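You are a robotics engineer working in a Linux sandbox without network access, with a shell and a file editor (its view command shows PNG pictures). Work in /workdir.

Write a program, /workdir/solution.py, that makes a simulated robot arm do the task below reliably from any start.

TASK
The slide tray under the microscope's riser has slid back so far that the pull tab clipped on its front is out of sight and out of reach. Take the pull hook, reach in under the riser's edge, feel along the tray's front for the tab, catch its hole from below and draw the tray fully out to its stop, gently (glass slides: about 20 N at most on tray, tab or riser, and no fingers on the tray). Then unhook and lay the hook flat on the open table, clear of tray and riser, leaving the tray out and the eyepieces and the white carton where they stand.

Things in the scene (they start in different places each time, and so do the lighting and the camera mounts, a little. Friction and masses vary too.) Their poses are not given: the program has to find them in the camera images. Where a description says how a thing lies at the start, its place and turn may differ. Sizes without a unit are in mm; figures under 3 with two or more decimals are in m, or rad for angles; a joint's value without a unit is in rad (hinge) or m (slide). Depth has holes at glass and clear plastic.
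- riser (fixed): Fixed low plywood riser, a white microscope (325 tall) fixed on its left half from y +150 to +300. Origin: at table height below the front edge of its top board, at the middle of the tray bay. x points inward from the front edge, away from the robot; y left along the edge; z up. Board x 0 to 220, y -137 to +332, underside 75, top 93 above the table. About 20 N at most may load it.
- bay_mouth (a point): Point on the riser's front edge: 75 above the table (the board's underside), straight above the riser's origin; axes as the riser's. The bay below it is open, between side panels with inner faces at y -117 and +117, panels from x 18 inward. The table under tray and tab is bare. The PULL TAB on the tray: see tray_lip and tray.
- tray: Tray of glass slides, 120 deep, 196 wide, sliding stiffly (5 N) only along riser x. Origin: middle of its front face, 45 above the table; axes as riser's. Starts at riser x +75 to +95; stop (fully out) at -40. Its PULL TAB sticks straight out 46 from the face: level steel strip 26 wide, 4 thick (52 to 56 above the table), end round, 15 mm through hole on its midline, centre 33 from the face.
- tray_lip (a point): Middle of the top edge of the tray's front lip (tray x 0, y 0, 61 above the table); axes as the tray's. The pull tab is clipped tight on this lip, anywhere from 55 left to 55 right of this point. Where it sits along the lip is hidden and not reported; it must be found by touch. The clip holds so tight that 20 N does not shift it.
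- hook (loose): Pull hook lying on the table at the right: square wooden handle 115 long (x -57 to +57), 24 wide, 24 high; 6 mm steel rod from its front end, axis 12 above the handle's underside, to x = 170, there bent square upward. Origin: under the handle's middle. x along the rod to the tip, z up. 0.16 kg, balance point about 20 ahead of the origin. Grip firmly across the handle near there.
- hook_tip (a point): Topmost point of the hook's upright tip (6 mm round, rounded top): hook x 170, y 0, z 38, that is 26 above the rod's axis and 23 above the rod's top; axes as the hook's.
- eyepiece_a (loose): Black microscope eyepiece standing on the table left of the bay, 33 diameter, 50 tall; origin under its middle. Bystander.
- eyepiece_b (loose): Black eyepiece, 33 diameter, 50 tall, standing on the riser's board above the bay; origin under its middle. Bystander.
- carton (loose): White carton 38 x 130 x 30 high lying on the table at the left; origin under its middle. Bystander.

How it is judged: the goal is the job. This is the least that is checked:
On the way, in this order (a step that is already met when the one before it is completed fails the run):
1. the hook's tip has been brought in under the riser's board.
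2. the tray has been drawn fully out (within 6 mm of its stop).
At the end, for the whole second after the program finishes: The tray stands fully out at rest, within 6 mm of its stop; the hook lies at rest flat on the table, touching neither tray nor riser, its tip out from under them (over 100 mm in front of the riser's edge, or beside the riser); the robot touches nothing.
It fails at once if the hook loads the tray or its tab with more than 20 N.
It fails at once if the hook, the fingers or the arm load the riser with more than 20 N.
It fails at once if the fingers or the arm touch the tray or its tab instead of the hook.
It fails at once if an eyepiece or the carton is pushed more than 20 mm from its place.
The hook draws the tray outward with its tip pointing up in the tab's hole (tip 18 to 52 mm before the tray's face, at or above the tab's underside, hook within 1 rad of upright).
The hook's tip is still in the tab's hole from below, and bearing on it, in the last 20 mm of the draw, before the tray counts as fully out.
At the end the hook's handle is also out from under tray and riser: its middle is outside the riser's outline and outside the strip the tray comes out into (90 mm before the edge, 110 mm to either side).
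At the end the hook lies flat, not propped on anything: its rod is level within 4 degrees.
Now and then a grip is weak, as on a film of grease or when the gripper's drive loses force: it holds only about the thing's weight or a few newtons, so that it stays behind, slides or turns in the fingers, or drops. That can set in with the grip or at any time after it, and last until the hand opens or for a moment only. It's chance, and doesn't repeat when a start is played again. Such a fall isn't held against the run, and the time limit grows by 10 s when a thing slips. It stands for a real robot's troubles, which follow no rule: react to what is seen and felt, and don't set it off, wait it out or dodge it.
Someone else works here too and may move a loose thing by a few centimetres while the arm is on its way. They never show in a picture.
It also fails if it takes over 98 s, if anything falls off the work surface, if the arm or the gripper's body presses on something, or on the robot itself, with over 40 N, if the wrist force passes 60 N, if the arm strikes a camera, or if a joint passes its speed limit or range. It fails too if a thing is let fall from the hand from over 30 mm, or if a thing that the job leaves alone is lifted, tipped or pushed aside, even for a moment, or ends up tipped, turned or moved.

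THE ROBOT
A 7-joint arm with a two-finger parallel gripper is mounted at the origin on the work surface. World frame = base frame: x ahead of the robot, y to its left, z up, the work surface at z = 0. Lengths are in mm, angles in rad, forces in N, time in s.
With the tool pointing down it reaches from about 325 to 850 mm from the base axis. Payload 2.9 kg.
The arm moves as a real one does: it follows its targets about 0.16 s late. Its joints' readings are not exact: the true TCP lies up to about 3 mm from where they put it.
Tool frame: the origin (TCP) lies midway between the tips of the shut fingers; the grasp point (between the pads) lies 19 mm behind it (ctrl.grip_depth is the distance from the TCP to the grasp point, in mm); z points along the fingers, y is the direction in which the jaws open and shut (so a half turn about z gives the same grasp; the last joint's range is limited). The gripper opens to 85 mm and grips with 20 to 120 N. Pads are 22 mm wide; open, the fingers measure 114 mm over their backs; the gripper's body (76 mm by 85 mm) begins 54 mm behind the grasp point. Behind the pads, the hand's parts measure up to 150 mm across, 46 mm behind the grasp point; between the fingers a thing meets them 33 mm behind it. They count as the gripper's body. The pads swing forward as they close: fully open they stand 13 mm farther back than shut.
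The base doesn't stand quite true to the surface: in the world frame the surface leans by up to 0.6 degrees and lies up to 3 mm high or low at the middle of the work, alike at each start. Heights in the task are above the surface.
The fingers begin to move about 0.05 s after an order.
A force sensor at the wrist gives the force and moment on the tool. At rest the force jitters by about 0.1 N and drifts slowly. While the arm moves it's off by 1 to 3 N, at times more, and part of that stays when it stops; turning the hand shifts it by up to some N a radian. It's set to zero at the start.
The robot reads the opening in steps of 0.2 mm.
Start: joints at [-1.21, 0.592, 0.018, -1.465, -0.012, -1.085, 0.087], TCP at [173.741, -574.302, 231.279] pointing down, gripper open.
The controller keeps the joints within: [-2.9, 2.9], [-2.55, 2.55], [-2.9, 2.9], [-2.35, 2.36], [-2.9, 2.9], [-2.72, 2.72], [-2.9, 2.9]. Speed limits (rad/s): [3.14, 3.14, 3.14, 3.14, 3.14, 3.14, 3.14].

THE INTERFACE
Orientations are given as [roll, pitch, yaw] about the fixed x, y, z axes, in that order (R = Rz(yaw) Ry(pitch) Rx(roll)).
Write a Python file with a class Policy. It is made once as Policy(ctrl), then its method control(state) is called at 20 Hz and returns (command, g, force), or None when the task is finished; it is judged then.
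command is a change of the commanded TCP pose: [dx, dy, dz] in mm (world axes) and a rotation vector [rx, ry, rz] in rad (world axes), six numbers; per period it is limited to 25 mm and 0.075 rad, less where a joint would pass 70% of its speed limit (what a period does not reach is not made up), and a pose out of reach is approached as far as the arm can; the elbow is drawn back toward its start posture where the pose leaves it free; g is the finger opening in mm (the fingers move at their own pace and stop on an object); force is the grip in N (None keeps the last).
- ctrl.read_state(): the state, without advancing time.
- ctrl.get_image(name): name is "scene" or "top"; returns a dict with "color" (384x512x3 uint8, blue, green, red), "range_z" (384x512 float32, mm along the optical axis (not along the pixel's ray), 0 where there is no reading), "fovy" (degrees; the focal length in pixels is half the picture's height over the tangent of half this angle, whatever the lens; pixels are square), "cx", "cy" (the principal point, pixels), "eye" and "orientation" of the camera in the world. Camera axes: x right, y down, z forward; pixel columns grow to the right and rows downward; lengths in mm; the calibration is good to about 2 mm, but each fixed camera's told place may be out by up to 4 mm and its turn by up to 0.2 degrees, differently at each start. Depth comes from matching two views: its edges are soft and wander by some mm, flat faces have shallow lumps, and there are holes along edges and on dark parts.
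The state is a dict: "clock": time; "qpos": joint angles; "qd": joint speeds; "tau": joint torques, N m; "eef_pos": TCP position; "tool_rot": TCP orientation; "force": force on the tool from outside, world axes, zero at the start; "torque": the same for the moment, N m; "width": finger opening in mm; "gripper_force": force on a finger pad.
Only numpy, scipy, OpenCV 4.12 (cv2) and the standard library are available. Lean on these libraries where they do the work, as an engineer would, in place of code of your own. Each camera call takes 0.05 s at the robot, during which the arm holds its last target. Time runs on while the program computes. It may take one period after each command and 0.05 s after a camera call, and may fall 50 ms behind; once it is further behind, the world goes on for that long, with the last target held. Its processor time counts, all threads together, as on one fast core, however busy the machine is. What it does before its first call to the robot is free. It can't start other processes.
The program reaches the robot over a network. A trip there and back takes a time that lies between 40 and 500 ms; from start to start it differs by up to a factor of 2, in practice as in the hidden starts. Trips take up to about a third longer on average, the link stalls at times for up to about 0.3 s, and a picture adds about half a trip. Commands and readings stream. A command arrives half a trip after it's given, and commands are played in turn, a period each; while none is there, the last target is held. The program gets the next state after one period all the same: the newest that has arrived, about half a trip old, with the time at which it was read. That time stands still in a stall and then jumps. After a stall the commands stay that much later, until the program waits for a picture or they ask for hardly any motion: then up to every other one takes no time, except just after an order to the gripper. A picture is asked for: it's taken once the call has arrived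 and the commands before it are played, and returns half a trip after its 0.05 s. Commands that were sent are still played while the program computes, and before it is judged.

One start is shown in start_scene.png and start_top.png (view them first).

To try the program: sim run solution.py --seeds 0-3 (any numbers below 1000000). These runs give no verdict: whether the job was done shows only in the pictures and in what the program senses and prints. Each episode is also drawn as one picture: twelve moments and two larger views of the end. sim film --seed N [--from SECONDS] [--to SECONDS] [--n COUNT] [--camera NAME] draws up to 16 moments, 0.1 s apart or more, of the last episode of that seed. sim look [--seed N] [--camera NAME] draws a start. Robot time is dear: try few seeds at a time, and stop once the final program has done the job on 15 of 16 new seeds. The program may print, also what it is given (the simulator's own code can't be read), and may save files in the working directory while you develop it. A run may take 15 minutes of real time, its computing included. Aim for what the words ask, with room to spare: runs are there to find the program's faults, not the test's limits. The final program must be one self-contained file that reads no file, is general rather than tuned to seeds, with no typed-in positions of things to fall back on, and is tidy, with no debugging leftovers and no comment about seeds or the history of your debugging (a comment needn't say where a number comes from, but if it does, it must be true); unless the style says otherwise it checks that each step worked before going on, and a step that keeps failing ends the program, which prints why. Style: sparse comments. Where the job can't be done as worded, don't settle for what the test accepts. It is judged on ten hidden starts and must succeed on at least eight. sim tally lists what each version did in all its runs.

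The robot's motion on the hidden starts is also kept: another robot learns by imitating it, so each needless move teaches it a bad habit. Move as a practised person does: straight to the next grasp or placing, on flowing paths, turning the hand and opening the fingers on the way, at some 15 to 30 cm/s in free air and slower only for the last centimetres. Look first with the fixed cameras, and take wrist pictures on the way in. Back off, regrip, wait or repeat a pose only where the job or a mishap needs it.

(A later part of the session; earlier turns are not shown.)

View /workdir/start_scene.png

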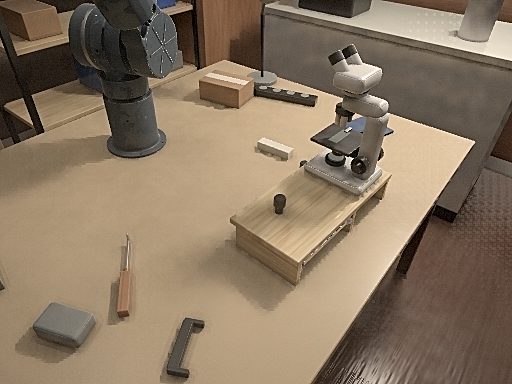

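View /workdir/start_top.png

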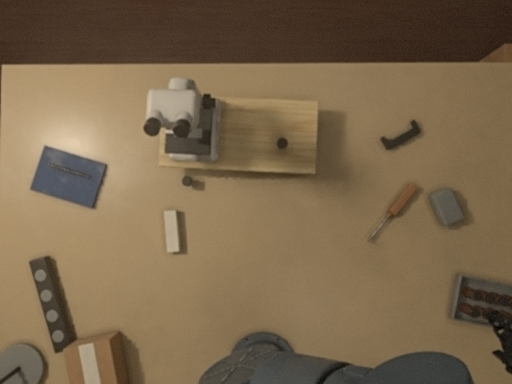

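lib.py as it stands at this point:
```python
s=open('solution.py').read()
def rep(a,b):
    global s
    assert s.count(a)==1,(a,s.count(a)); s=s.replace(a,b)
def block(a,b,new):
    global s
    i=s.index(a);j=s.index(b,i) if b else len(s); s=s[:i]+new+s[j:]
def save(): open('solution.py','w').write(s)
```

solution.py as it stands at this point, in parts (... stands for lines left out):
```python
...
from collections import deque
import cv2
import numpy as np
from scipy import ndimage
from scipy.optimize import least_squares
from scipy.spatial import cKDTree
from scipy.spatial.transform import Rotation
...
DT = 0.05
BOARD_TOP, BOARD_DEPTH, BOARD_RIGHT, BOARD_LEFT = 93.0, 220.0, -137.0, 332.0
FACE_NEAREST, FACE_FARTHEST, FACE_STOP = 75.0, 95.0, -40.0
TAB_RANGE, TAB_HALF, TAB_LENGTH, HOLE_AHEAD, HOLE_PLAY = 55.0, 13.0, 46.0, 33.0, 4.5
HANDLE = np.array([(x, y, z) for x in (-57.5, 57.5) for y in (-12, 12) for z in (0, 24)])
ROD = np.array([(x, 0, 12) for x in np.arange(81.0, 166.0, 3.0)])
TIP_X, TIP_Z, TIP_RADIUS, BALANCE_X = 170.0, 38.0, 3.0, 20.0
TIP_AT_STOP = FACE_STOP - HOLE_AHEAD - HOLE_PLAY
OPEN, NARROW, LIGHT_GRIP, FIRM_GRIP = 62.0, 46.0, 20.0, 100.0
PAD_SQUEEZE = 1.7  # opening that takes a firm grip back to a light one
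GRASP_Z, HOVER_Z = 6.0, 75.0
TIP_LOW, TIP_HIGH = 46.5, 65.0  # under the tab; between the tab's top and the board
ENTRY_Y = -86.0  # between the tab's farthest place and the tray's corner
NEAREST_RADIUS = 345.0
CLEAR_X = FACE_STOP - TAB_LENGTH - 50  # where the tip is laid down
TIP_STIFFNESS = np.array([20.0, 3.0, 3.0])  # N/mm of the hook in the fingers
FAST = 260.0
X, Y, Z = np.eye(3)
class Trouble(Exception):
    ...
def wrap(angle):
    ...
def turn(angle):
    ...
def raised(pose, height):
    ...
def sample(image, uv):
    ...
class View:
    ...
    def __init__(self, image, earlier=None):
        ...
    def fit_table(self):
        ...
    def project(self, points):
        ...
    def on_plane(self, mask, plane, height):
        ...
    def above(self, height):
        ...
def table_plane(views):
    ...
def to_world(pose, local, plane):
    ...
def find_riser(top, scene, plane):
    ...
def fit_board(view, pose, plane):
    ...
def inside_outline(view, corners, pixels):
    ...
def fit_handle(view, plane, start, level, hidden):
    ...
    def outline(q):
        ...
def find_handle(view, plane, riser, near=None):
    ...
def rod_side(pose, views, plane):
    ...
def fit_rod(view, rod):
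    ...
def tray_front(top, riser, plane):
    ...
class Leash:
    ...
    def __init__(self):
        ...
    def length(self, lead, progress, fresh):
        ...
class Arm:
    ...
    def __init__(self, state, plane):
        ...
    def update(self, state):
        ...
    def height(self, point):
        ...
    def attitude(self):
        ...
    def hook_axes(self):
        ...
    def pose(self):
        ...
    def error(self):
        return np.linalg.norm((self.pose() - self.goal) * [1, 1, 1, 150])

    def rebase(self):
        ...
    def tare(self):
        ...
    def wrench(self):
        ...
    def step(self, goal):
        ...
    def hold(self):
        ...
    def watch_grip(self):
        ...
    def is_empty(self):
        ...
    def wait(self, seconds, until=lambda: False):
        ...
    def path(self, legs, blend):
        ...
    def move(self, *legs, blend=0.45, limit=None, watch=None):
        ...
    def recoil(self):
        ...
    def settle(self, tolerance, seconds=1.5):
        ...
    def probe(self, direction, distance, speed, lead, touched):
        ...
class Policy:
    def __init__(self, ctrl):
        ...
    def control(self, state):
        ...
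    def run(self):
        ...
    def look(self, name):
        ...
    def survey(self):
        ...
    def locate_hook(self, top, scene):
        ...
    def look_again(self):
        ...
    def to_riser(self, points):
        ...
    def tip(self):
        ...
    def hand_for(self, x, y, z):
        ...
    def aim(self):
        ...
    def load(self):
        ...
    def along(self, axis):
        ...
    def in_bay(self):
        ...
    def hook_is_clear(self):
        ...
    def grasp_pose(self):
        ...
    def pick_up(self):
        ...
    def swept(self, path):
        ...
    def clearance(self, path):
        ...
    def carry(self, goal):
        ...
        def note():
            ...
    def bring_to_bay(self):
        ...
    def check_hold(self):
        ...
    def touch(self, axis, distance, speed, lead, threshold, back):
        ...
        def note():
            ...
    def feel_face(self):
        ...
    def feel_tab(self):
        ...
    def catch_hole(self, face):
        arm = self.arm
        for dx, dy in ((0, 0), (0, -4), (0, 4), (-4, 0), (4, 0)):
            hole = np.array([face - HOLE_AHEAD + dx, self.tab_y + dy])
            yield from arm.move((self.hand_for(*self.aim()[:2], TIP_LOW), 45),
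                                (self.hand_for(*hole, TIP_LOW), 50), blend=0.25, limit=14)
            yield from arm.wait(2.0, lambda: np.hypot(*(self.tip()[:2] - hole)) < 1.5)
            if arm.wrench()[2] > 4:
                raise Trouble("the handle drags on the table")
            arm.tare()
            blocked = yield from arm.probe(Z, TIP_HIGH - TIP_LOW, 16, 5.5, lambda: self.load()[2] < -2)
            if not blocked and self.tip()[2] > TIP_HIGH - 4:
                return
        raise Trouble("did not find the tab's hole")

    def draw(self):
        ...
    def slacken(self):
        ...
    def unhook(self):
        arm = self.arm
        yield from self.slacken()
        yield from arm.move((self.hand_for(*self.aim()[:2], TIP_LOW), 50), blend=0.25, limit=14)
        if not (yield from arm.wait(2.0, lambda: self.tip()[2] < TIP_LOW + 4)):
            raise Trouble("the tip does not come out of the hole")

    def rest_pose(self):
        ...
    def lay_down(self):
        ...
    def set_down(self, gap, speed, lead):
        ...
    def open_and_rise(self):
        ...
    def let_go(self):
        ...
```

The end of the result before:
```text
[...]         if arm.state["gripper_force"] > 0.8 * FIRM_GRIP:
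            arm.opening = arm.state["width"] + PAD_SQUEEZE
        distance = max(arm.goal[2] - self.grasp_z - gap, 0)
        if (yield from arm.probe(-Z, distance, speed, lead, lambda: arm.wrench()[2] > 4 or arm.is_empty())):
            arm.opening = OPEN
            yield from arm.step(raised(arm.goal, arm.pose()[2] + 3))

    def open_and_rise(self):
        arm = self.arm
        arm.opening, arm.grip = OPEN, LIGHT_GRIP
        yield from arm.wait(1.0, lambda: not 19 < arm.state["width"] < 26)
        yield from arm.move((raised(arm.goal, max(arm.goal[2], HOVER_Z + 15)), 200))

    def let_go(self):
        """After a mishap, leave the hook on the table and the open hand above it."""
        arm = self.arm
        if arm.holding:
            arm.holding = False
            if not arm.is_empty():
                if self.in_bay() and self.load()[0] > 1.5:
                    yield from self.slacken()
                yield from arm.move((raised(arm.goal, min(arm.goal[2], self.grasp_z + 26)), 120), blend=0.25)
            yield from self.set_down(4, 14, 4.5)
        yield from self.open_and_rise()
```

```bash
cd /workdir; python3 - <<'E'
from lib import *
rep("TIP_LOW), 50), blend=0.25, limit=14)\n        if not","TIP_LOW), 50), blend=0.25, limit=17)\n        if not")
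rep("[1, 1, 1, 150]","[1, 1, 1, TIP_X - BALANCE_X]")
save()
E
sed -n 322,525p solution.py; sim run solution.py --seeds 200-207
```

```text
        return np.linalg.norm((self.pose() - self.goal) * [1, 1, 1, TIP_X - BALANCE_X])

    def rebase(self):
        self.goal = self.pose()
        self.sent = (np.array(self.state["eef_pos"]), self.attitude())

    def tare(self):
        self.zero = np.median(self.wrenches, axis=0)

    def wrench(self):
        return self.wrenches[-1] - self.zero

    def step(self, goal):
        position = np.r_[goal[:2], goal[2] + goal[:2] @ self.plane[:2] + self.plane[2]]
        attitude = self.lean * Rotation.from_euler("xyz", [np.pi, 0, goal[3]])
        command = np.r_[position - self.sent[0], (attitude * self.sent[1].inv()).as_rotvec()]
        self.goal, self.sent = np.array(goal), (position, attitude)
        if self.holding:
            self.grip = min(self.grip + 16, FIRM_GRIP)
        yield command
        if self.holding:
            self.watch_grip()

    def hold(self):
        self.holding, self.gave_way = True, False
        self.firm_by, self.firm_widths = self.state["clock"] + 1.2, []

    def watch_grip(self):
        """A slip shows as a low pad force, or afterwards as pads that sit deeper on less of the handle."""
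        force, width = self.state["gripper_force"], self.state["width"]
        if self.is_empty():
            raise Trouble("the hook has left the fingers")
        if len(self.firm_widths) > 2:
            self.gave_way |= force < 0.5 * FIRM_GRIP or width < self.firm_widths[-1] - 0.3
        elif force > 0.9 * FIRM_GRIP and self.fresh:
            self.firm_widths.append(width)
        elif self.state["clock"] > self.firm_by and force < 0.5 * FIRM_GRIP:
            self.gave_way = True
        if self.gave_way and not self.over_things:
            raise Trouble("the grip has given way")

    def is_empty(self):
        return self.state["width"] < 19

    def wait(self, seconds, until=lambda: False):
        for _ in range(round(seconds / DT)):
            if until():
                return True
            yield from self.step(self.goal)
        return until()

    def path(self, legs, blend):
        """Goals along (pose, speed) legs, with start, corners and end rounded over the blend time."""
        poses = np.array([self.goal] + [pose for pose, _ in legs])
        lengths = np.linalg.norm(np.diff(poses, axis=0) * [1, 1, 1, 200], axis=1)
        times = np.r_[0, np.cumsum(np.maximum(lengths / [speed for _, speed in legs], 1e-3))]
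        window = np.hanning(round(blend / DT) + 2)[1:-1]
        ticks = np.arange(2 - len(window), np.ceil(times[-1] / DT) + len(window)) * DT
        return np.array([np.convolve(np.interp(ticks, times, c), window / window.sum(), "valid") for c in poses.T]).T

    def move(self, *legs, blend=0.45, limit=None, watch=None):
        for goal in self.path(legs, blend):
            yield from self.step(goal)
            if watch:
                watch()
            if limit and np.linalg.norm(self.wrench()[:3]) > limit:
                yield from self.recoil()
                raise Trouble("met something on the way")

    def recoil(self):
        force = self.wrench()[:3]
        yield from self.move((self.pose() + np.r_[4 * force / np.linalg.norm(force), 0], 200), blend=0.05)

    def settle(self, tolerance, seconds=1.5):
        """Wait for the hand to arrive; if it stays far off, part of the commands was cut and is sent again."""
        if not (yield from self.wait(seconds, lambda: self.error() < tolerance)) and self.error() > 6:
            goal = self.goal
            self.rebase()
            yield from self.move((goal, 100))
            if not (yield from self.wait(seconds, lambda: self.error() < 6)):
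                raise Trouble("the hand does not reach its goal")

    def probe(self, direction, distance, speed, lead, touched):
        """Creep until touched() (True) or to the end of the distance (False), keeping close to the readings."""
        start, direction, leash = self.goal, np.r_[direction, 0], Leash()
        for _ in range(round((3 * max(distance, 0) / speed + 3) / DT)):
            if touched():
                return True
            done, sent = (self.pose() - start) @ direction, (self.goal - start) @ direction
            if done > distance - 1.5:
                break
            allowed = min(done + leash.length(lead, done, self.fresh), distance + min(leash.extra, 3))
            yield from self.step(self.goal + direction * np.clip(allowed - sent, 0, speed * DT))
        return False


class Policy:
    def __init__(self, ctrl):
        self.ctrl = ctrl
        self.arm = None
        self.first_views = {}
        self.plane = self.riser = self.hook = self.clutter = None
        self.scene_offset = np.zeros(3)
        self.grasp_z, self.grip_x, self.reach = GRASP_Z, BALANCE_X, TIP_X - BALANCE_X
        self.face_nearest, self.tab_y = FACE_NEAREST, None
        self.tray_out = False
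        self.job = self.run()

    def control(self, state):
        if self.arm:
            self.arm.update(state)
        try:
            command = next(self.job)
        except StopIteration:
            return None
        except Trouble as trouble:
            print("Stopped:", trouble)
            return None
        return command, self.arm.opening, self.arm.grip

    def run(self):
        self.survey()
        for attempt in range(5):
            try:
                if attempt:
                    yield from self.look_again()
                if not (self.tray_out and self.hook_is_clear()):
                    yield from self.pick_up()
                    if not self.tray_out:
                        yield from self.bring_to_bay()
                        face = yield from self.feel_face()
                        yield from self.feel_tab()
                        yield from self.catch_hole(face)
                        yield from self.draw()
                        yield from self.unhook()
                    yield from self.lay_down()
                    yield from self.look_again()
                if not self.tray_out:
                    raise Trouble("the tray is not fully out")
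                if not self.hook_is_clear():
                    raise Trouble("the hook lies too near the tray")
                print("Done: the tray is out and the hook lies on the table.")
                return
            except Trouble as trouble:
                print(f"At {self.arm.state['clock']:.1f} s: {trouble}")
                yield from self.let_go()
        raise Trouble("five attempts failed")

    # Looking

    def look(self, name):
        view = View(self.ctrl.get_image(name), self.first_views.get(name))
        if self.arm:
            self.arm.update(self.ctrl.read_state())
        self.first_views.setdefault(name, view)
        return view

    def survey(self):
        top, scene = self.look("top"), self.look("scene")
        self.plane = table_plane([top, scene])
        self.riser = find_riser(top, scene, self.plane)
        # With the riser close to the base, a grip farther forward keeps the end of the draw within reach.
        radius = min(np.hypot(*self.hand_for(TIP_AT_STOP, y, 0)[:2]) for y in (-TAB_RANGE, 0, TAB_RANGE))
        self.grip_x += np.clip(315 - radius, 0, 15)
        self.reach = TIP_X - self.grip_x
        self.arm = Arm(self.ctrl.read_state(), self.plane)
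        if not self.locate_hook(top, scene):
            raise Trouble("the hook is not in the pictures")
        things = top.points[top.above(15)][::3, :2]
        x, y = ((things - self.hook[:2]) @ turn(self.hook[2])[:2, :2]).T
        on_hook = (np.abs(y) < 25) & (x > -68) & (x < TIP_X + 15)
        x, y = self.to_riser(things).T
        self.clutter = cKDTree(things[~on_hook & ((x < -20) | (y < BOARD_RIGHT - 20))])

    def locate_hook(self, top, scene):
        near = None if self.hook is None else self.hook[:2]
        in_scene = find_handle(scene, self.plane, self.riser, near)
        in_top = find_handle(top, self.plane, self.riser, near)
        if in_top is None and in_scene is None:
            return False
        pose = in_scene + self.scene_offset if in_top is None else in_top
        if self.hook is None and in_top is not None and in_scene is not None:
            gap = (in_top - in_scene) * [1, 1, 0]
            if np.linalg.norm(gap) < 25:
                self.scene_offset = 0.75 * gap
                pose = in_top - 0.25 * gap
        if self.hook is not None and abs(np.cos(pose[2] - self.hook[2])) > 0.75:
            flip = np.cos(pose[2] - self.hook[2]) < 0
        else:
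            flip = rod_side(pose, [top, scene], self.plane) < 0
        self.hook = pose + [0, 0, np.pi * flip]
        return True

    def look_again(self):
        """Check the tray and find the hook, from where the hand is or else with the arm swung aside."""
        arm = self.arm
        for _ in range(3):
            top, scene = self.look("top"), self.look("scene")
            front = tray_front(top, self.riser, self.plane)
            if front is not None and front > FACE_STOP + 12:
                self.tray_out = False
                self.face_nearest = max(self.face_nearest, front - 4)
            if self.locate_hook(top, scene):
                return
seed 200: ran (37.33 s)
  peaks (forces smoothed over 0.04 s; joint_speed as a share of its limit): {'wrist_N': 10.67, 'joint_speed': 0.17}
  printed:
    Done: the tray is out and the hook lies on the table.
seed 201: ran (35.66 s)
  peaks (forces smoothed over 0.04 s; joint_speed as a share of its limit): {'wrist_N': 10.32, 'joint_speed': 0.16}
  printed:
    Done: the tray is out and the hook lies on the table.
seed 202: ran (31.17 s)
  peaks (forces smoothed over 0.04 s; joint_speed as a share of its limit): {'wrist_N': 11.53, 'joint_speed': 0.17}
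  printed:
    Done: the tray is out and the hook lies on the table.
seed 203: ran (49.28 s)
  peaks (forces smoothed over 0.04 s; joint_speed as a share of its limit): {'wrist_N': 18.09, 'joint_speed': 0.33}; upsets: ['hook was moved 23 mm at 3.1 s']
  printed:
    At 8.6 s: the grip has given way
    Done: the tray is out and the hook lies on the table.
seed 204: ran (34.5 s, 0.05 s of it while the program computed)
  peaks (forces smoothed over 0.04 s; joint_speed as a share of its limit): {'wrist_N': 10.72, 'joint_speed': 0.25}
  printed:
    Done: the tray is out and the hook lies on the table.
seed 205: ran (42.62 s)
  peaks (forces smoothed over 0.04 s; joint_speed as a share of its limit): {'wrist_N': 11.69, 'joint_speed': 0.16}; upsets: ['hook was moved 21 mm at 2.8 s']
  printed:
    At 9.7 s: the grip has given way
    Done: the tray is out and the hook lies on the table.
seed 206: ran (30.89 s)
  peaks (forces smoothed over 0.04 s; joint_speed as a share of its limit): {'wrist_N': 9.17, 'joint_speed': 0.2}; upsets: ['hook was moved 22 mm at 2.7 s']
  printed:
    Done: the tray is out and the hook lies on the table.
seed 207: ran (53.65 s, 0.05 s of it while the program computed)
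  peaks (forces smoothed over 0.04 s; joint_speed as a share of its limit): {'wrist_N': 17.19, 'joint_speed': 0.31}; upsets: ['hook was moved 16 mm at 2.5 s']
  printed:
    At 12.4 s: the grip has given way
    At 20.8 s: the grip has given way
    Done: the tray is out and the hook lies on the table.
seed 200 drawn, picture: /workdir/pics/film_53_200.png
seed 201 drawn, picture: /workdir/pics/film_53_201.png
seed 202 drawn, picture: /workdir/pics/film_53_202.png
seed 203 drawn, picture: /workdir/pics/film_53_203.png
seed 204 drawn, picture: /workdir/pics/film_53_204.png
seed 205 drawn, picture: /workdir/pics/film_53_205.png
seed 206 drawn, picture: /workdir/pics/film_53_206.png
seed 207 drawn, picture: /workdir/pics/film_53_207.png
8 run
```

```bash
cd /workdir; sim run solution.py --seeds 208-215; python3 - <<'E'
import cv2,numpy as np,glob
for name,r in(('a',range(200,208)),('b',range(208,216))):
    I=[]
    for s in r:
        a=cv2.imread(glob.glob(f'pics/film_*_{s}.png')[0])[675:];a=np.hstack([a[40:400,100:520],a[20:380,680:1160]]).copy();cv2.putText(a,str(s),(5,25),0,.8,(0,255,0),2);I.append(a)
    cv2.imwrite(f'pics/{name}.png',np.vstack([np.hstack(I[k:k+2]) for k in range(0,8,2)]))
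E
```

View /workdir/pics/a.png

View /workdir/pics/b.png

```text
seed 208: ran (37.97 s, 0.05 s of it while the program computed)
  peaks (forces smoothed over 0.04 s; joint_speed as a share of its limit): {'wrist_N': 13.91, 'joint_speed': 0.29}
  printed:
    Done: the tray is out and the hook lies on the table.
seed 209: ran (42.52 s, 0.06 s of it while the program computed)
  peaks (forces smoothed over 0.04 s; joint_speed as a share of its limit): {'wrist_N': 12.27, 'joint_speed': 0.3}
  printed:
    Done: the tray is out and the hook lies on the table.
seed 210: ran (35.1 s, 0.05 s of it while the program computed)
  peaks (forces smoothed over 0.04 s; joint_speed as a share of its limit): {'wrist_N': 10.58, 'joint_speed': 0.17}; upsets: ['hook was moved 23 mm at 2.1 s']
  printed:
    Done: the tray is out and the hook lies on the table.
seed 211: ran (39.88 s, 0.12 s of it while the program computed)
  peaks (forces smoothed over 0.04 s; joint_speed as a share of its limit): {'wrist_N': 11.52, 'joint_speed': 0.28}; upsets: ['hook was moved 22 mm at 2.7 s']
  printed:
    Done: the tray is out and the hook lies on the table.
seed 212: ran (35.77 s)
  peaks (forces smoothed over 0.04 s; joint_speed as a share of its limit): {'wrist_N': 12.64, 'joint_speed': 0.27}
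  printed:
    Done: the tray is out and the hook lies on the table.
seed 213: ran (40.43 s)
  peaks (forces smoothed over 0.04 s; joint_speed as a share of its limit): {'wrist_N': 12.83, 'joint_speed': 0.27}
  printed:
    At 6.0 s: the grip has given way
    Done: the tray is out and the hook lies on the table.
seed 214: ran (37.33 s, 0.05 s of it while the program computed)
  peaks (forces smoothed over 0.04 s; joint_speed as a share of its limit): {'wrist_N': 12.32, 'joint_speed': 0.31}; upsets: ['hook was moved 24 mm at 2.7 s']
  printed:
    Done: the tray is out and the hook lies on the table.
seed 215: ran (32.42 s, 0.06 s of it while the program computed)
  peaks (forces smoothed over 0.04 s; joint_speed as a share of its limit): {'wrist_N': 10.41, 'joint_speed': 0.17}; upsets: ['hook was moved 25 mm at 1.9 s']
  printed:
    Done: the tray is out and the hook lies on the table.
seed 208 drawn, picture: /workdir/pics/film_61_208.png
seed 209 drawn, picture: /workdir/pics/film_61_209.png
seed 210 drawn, picture: /workdir/pics/film_61_210.png
seed 211 drawn, picture: /workdir/pics/film_61_211.png
seed 212 drawn, picture: /workdir/pics/film_61_212.png
seed 213 drawn, picture: /workdir/pics/film_61_213.png
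seed 214 drawn, picture: /workdir/pics/film_61_214.png
seed 215 drawn, picture: /workdir/pics/film_61_215.png
8 run
```

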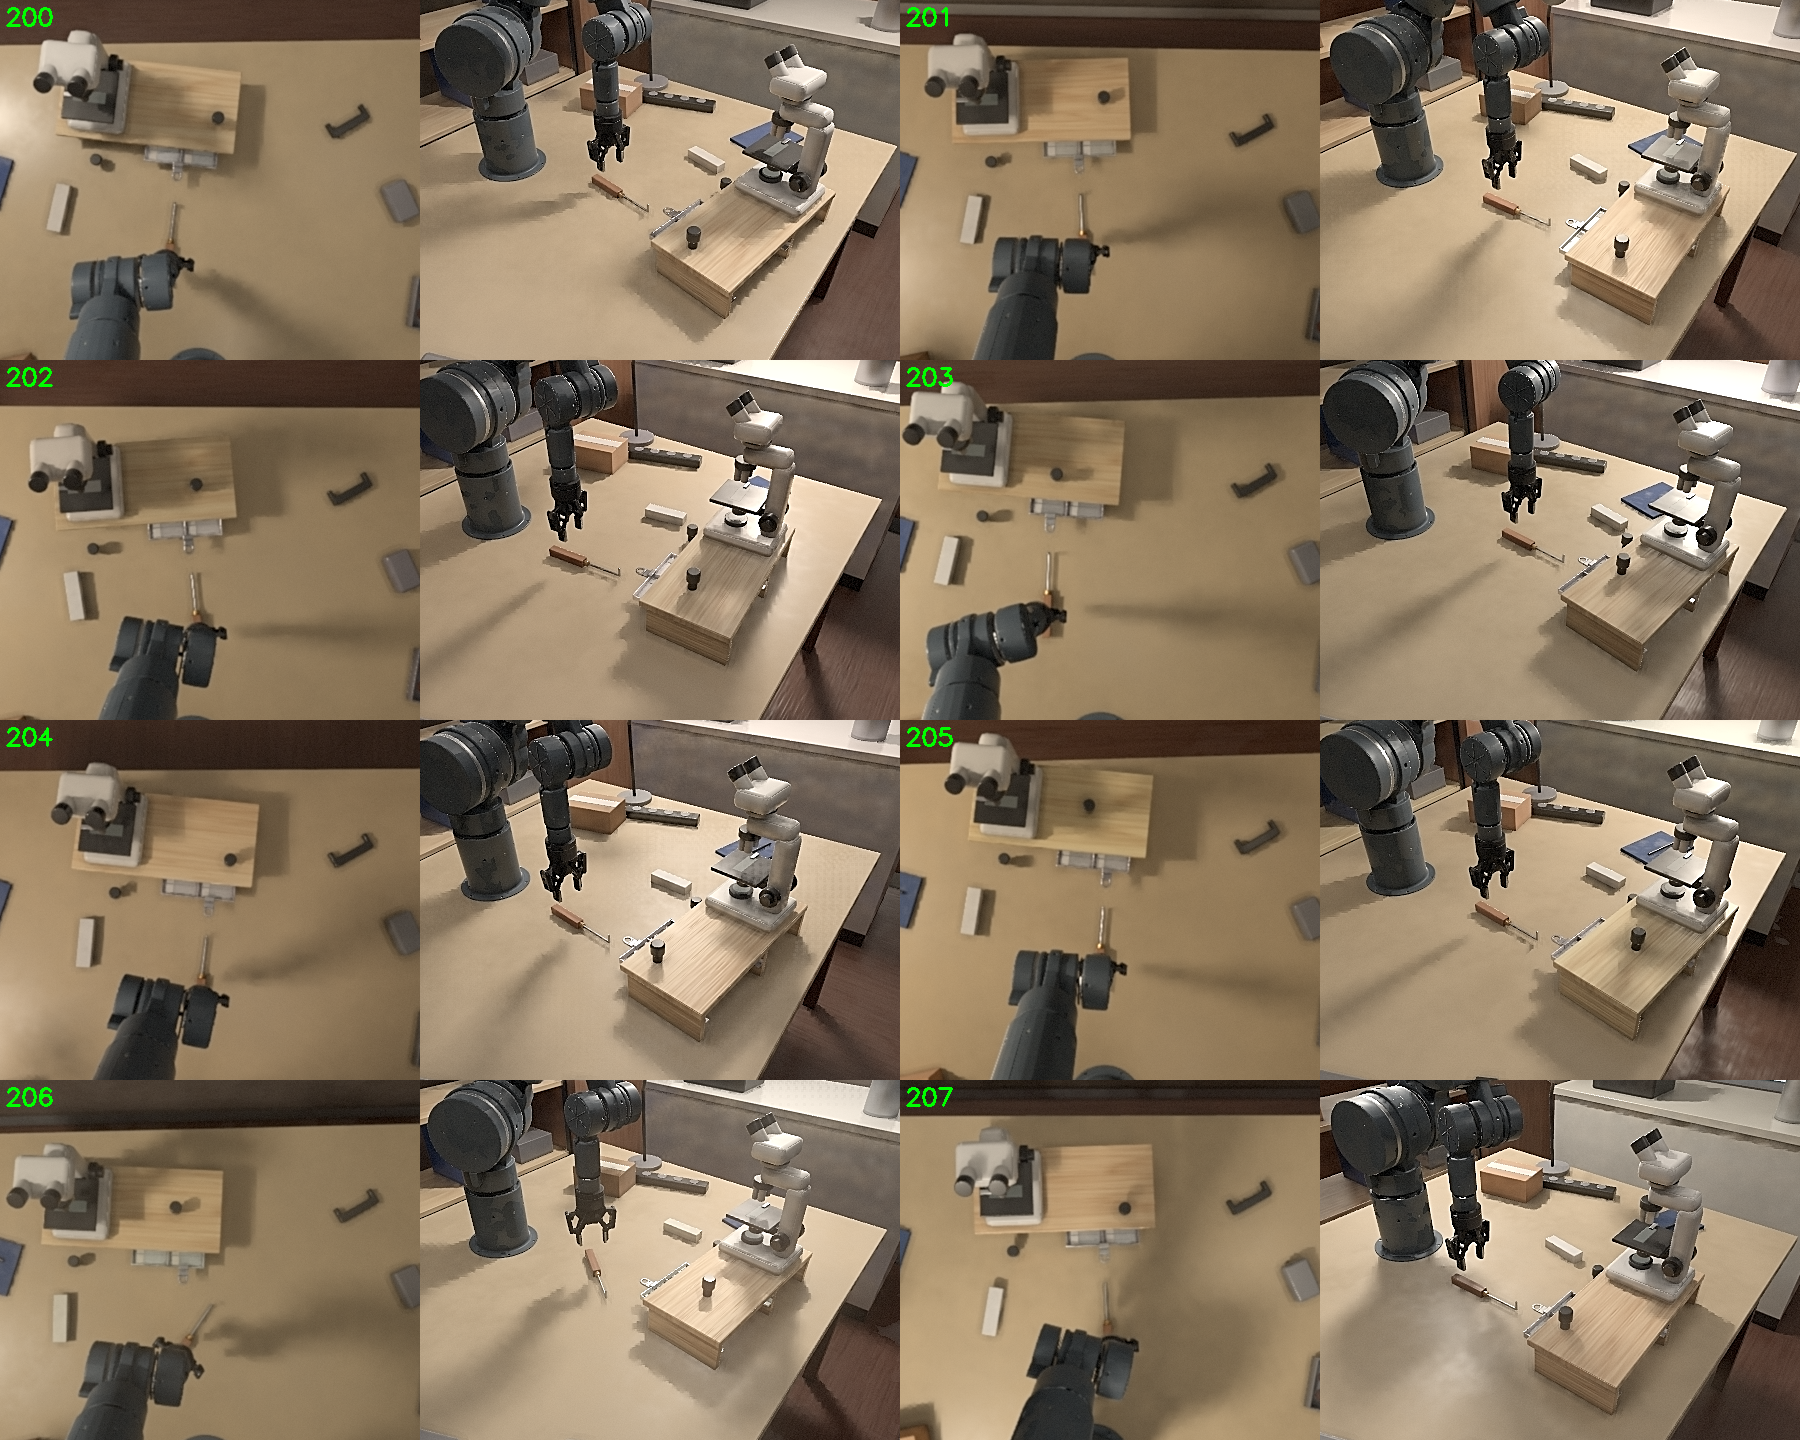

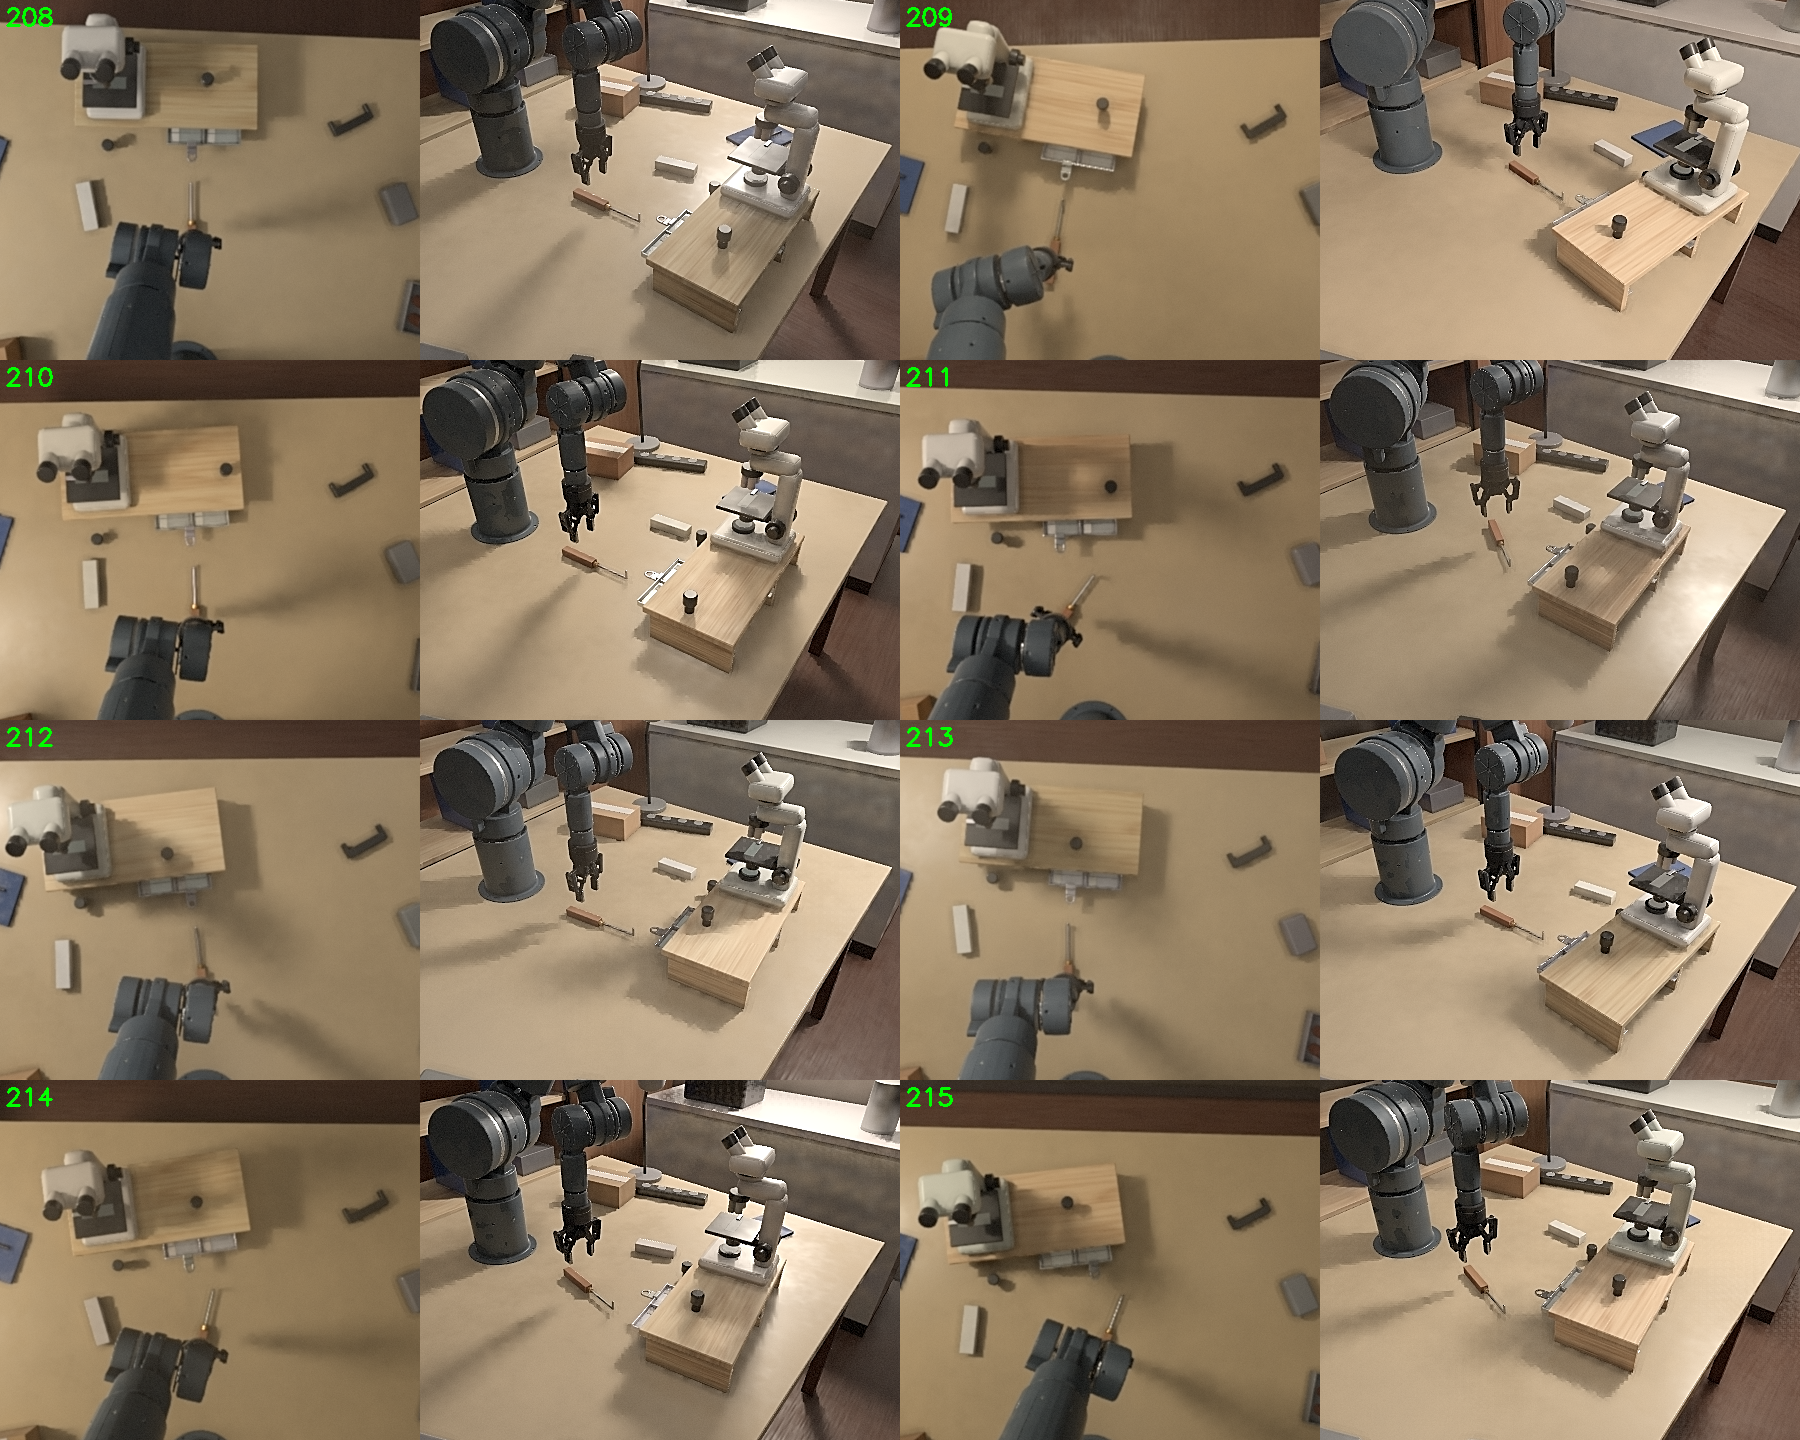

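```bash
cd /workdir; sim tally | tail -8; rm -rf data __pycache__ a[0-9]*.py t[0-9].py v*.py p1.py pl.py e1.py ed.py lib.py grab.py dev*.py *.txt; ls; grep -n -i "dbg\|seed\|pickle\|open(" solution.py; wc -l solution.py
```

```text
version 5, devf.py: 4 runs, on seeds 0-3; peak wrist force 60 N, highest fall 36 mm, largest shift of a thing to be left alone 0 mm
version 6, devf.py: 6 runs, on seeds 1-2,4-7; peak wrist force 50 N, highest fall 25 mm, largest shift of a thing to be left alone 0 mm
version 7, deve.py: 1 runs, on seeds 2; peak wrist force 19 N, highest fall 1 mm, largest shift of a thing to be left alone 0 mm
version 8, dev.py: 6 runs, on seeds 103,106,114,116-117,121; peak wrist force 48 N, highest fall 0 mm, largest shift of a thing to be left alone 0 mm
version 9, dev.py: 2 runs, on seeds 116,121; peak wrist force 25 N, highest fall 1 mm, largest shift of a thing to be left alone 0 mm
version 10, devf.py: 3 runs, on seeds 2,4,6; peak wrist force 25 N, highest fall 18 mm, largest shift of a thing to be left alone 0 mm
version 11, dev.py: 6 runs, on seeds 100-102,104-105,116; peak wrist force 16 N, highest fall 1 mm, largest shift of a thing to be left alone 0 mm
version 12, solution.py as it stands: 16 runs, on seeds 200-215; peak wrist force 18 N, highest fall 1 mm, largest shift of a thing to be left alone 0 mm
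pics
solution.py
start_scene.png
start_top.png
839 solution.py
```

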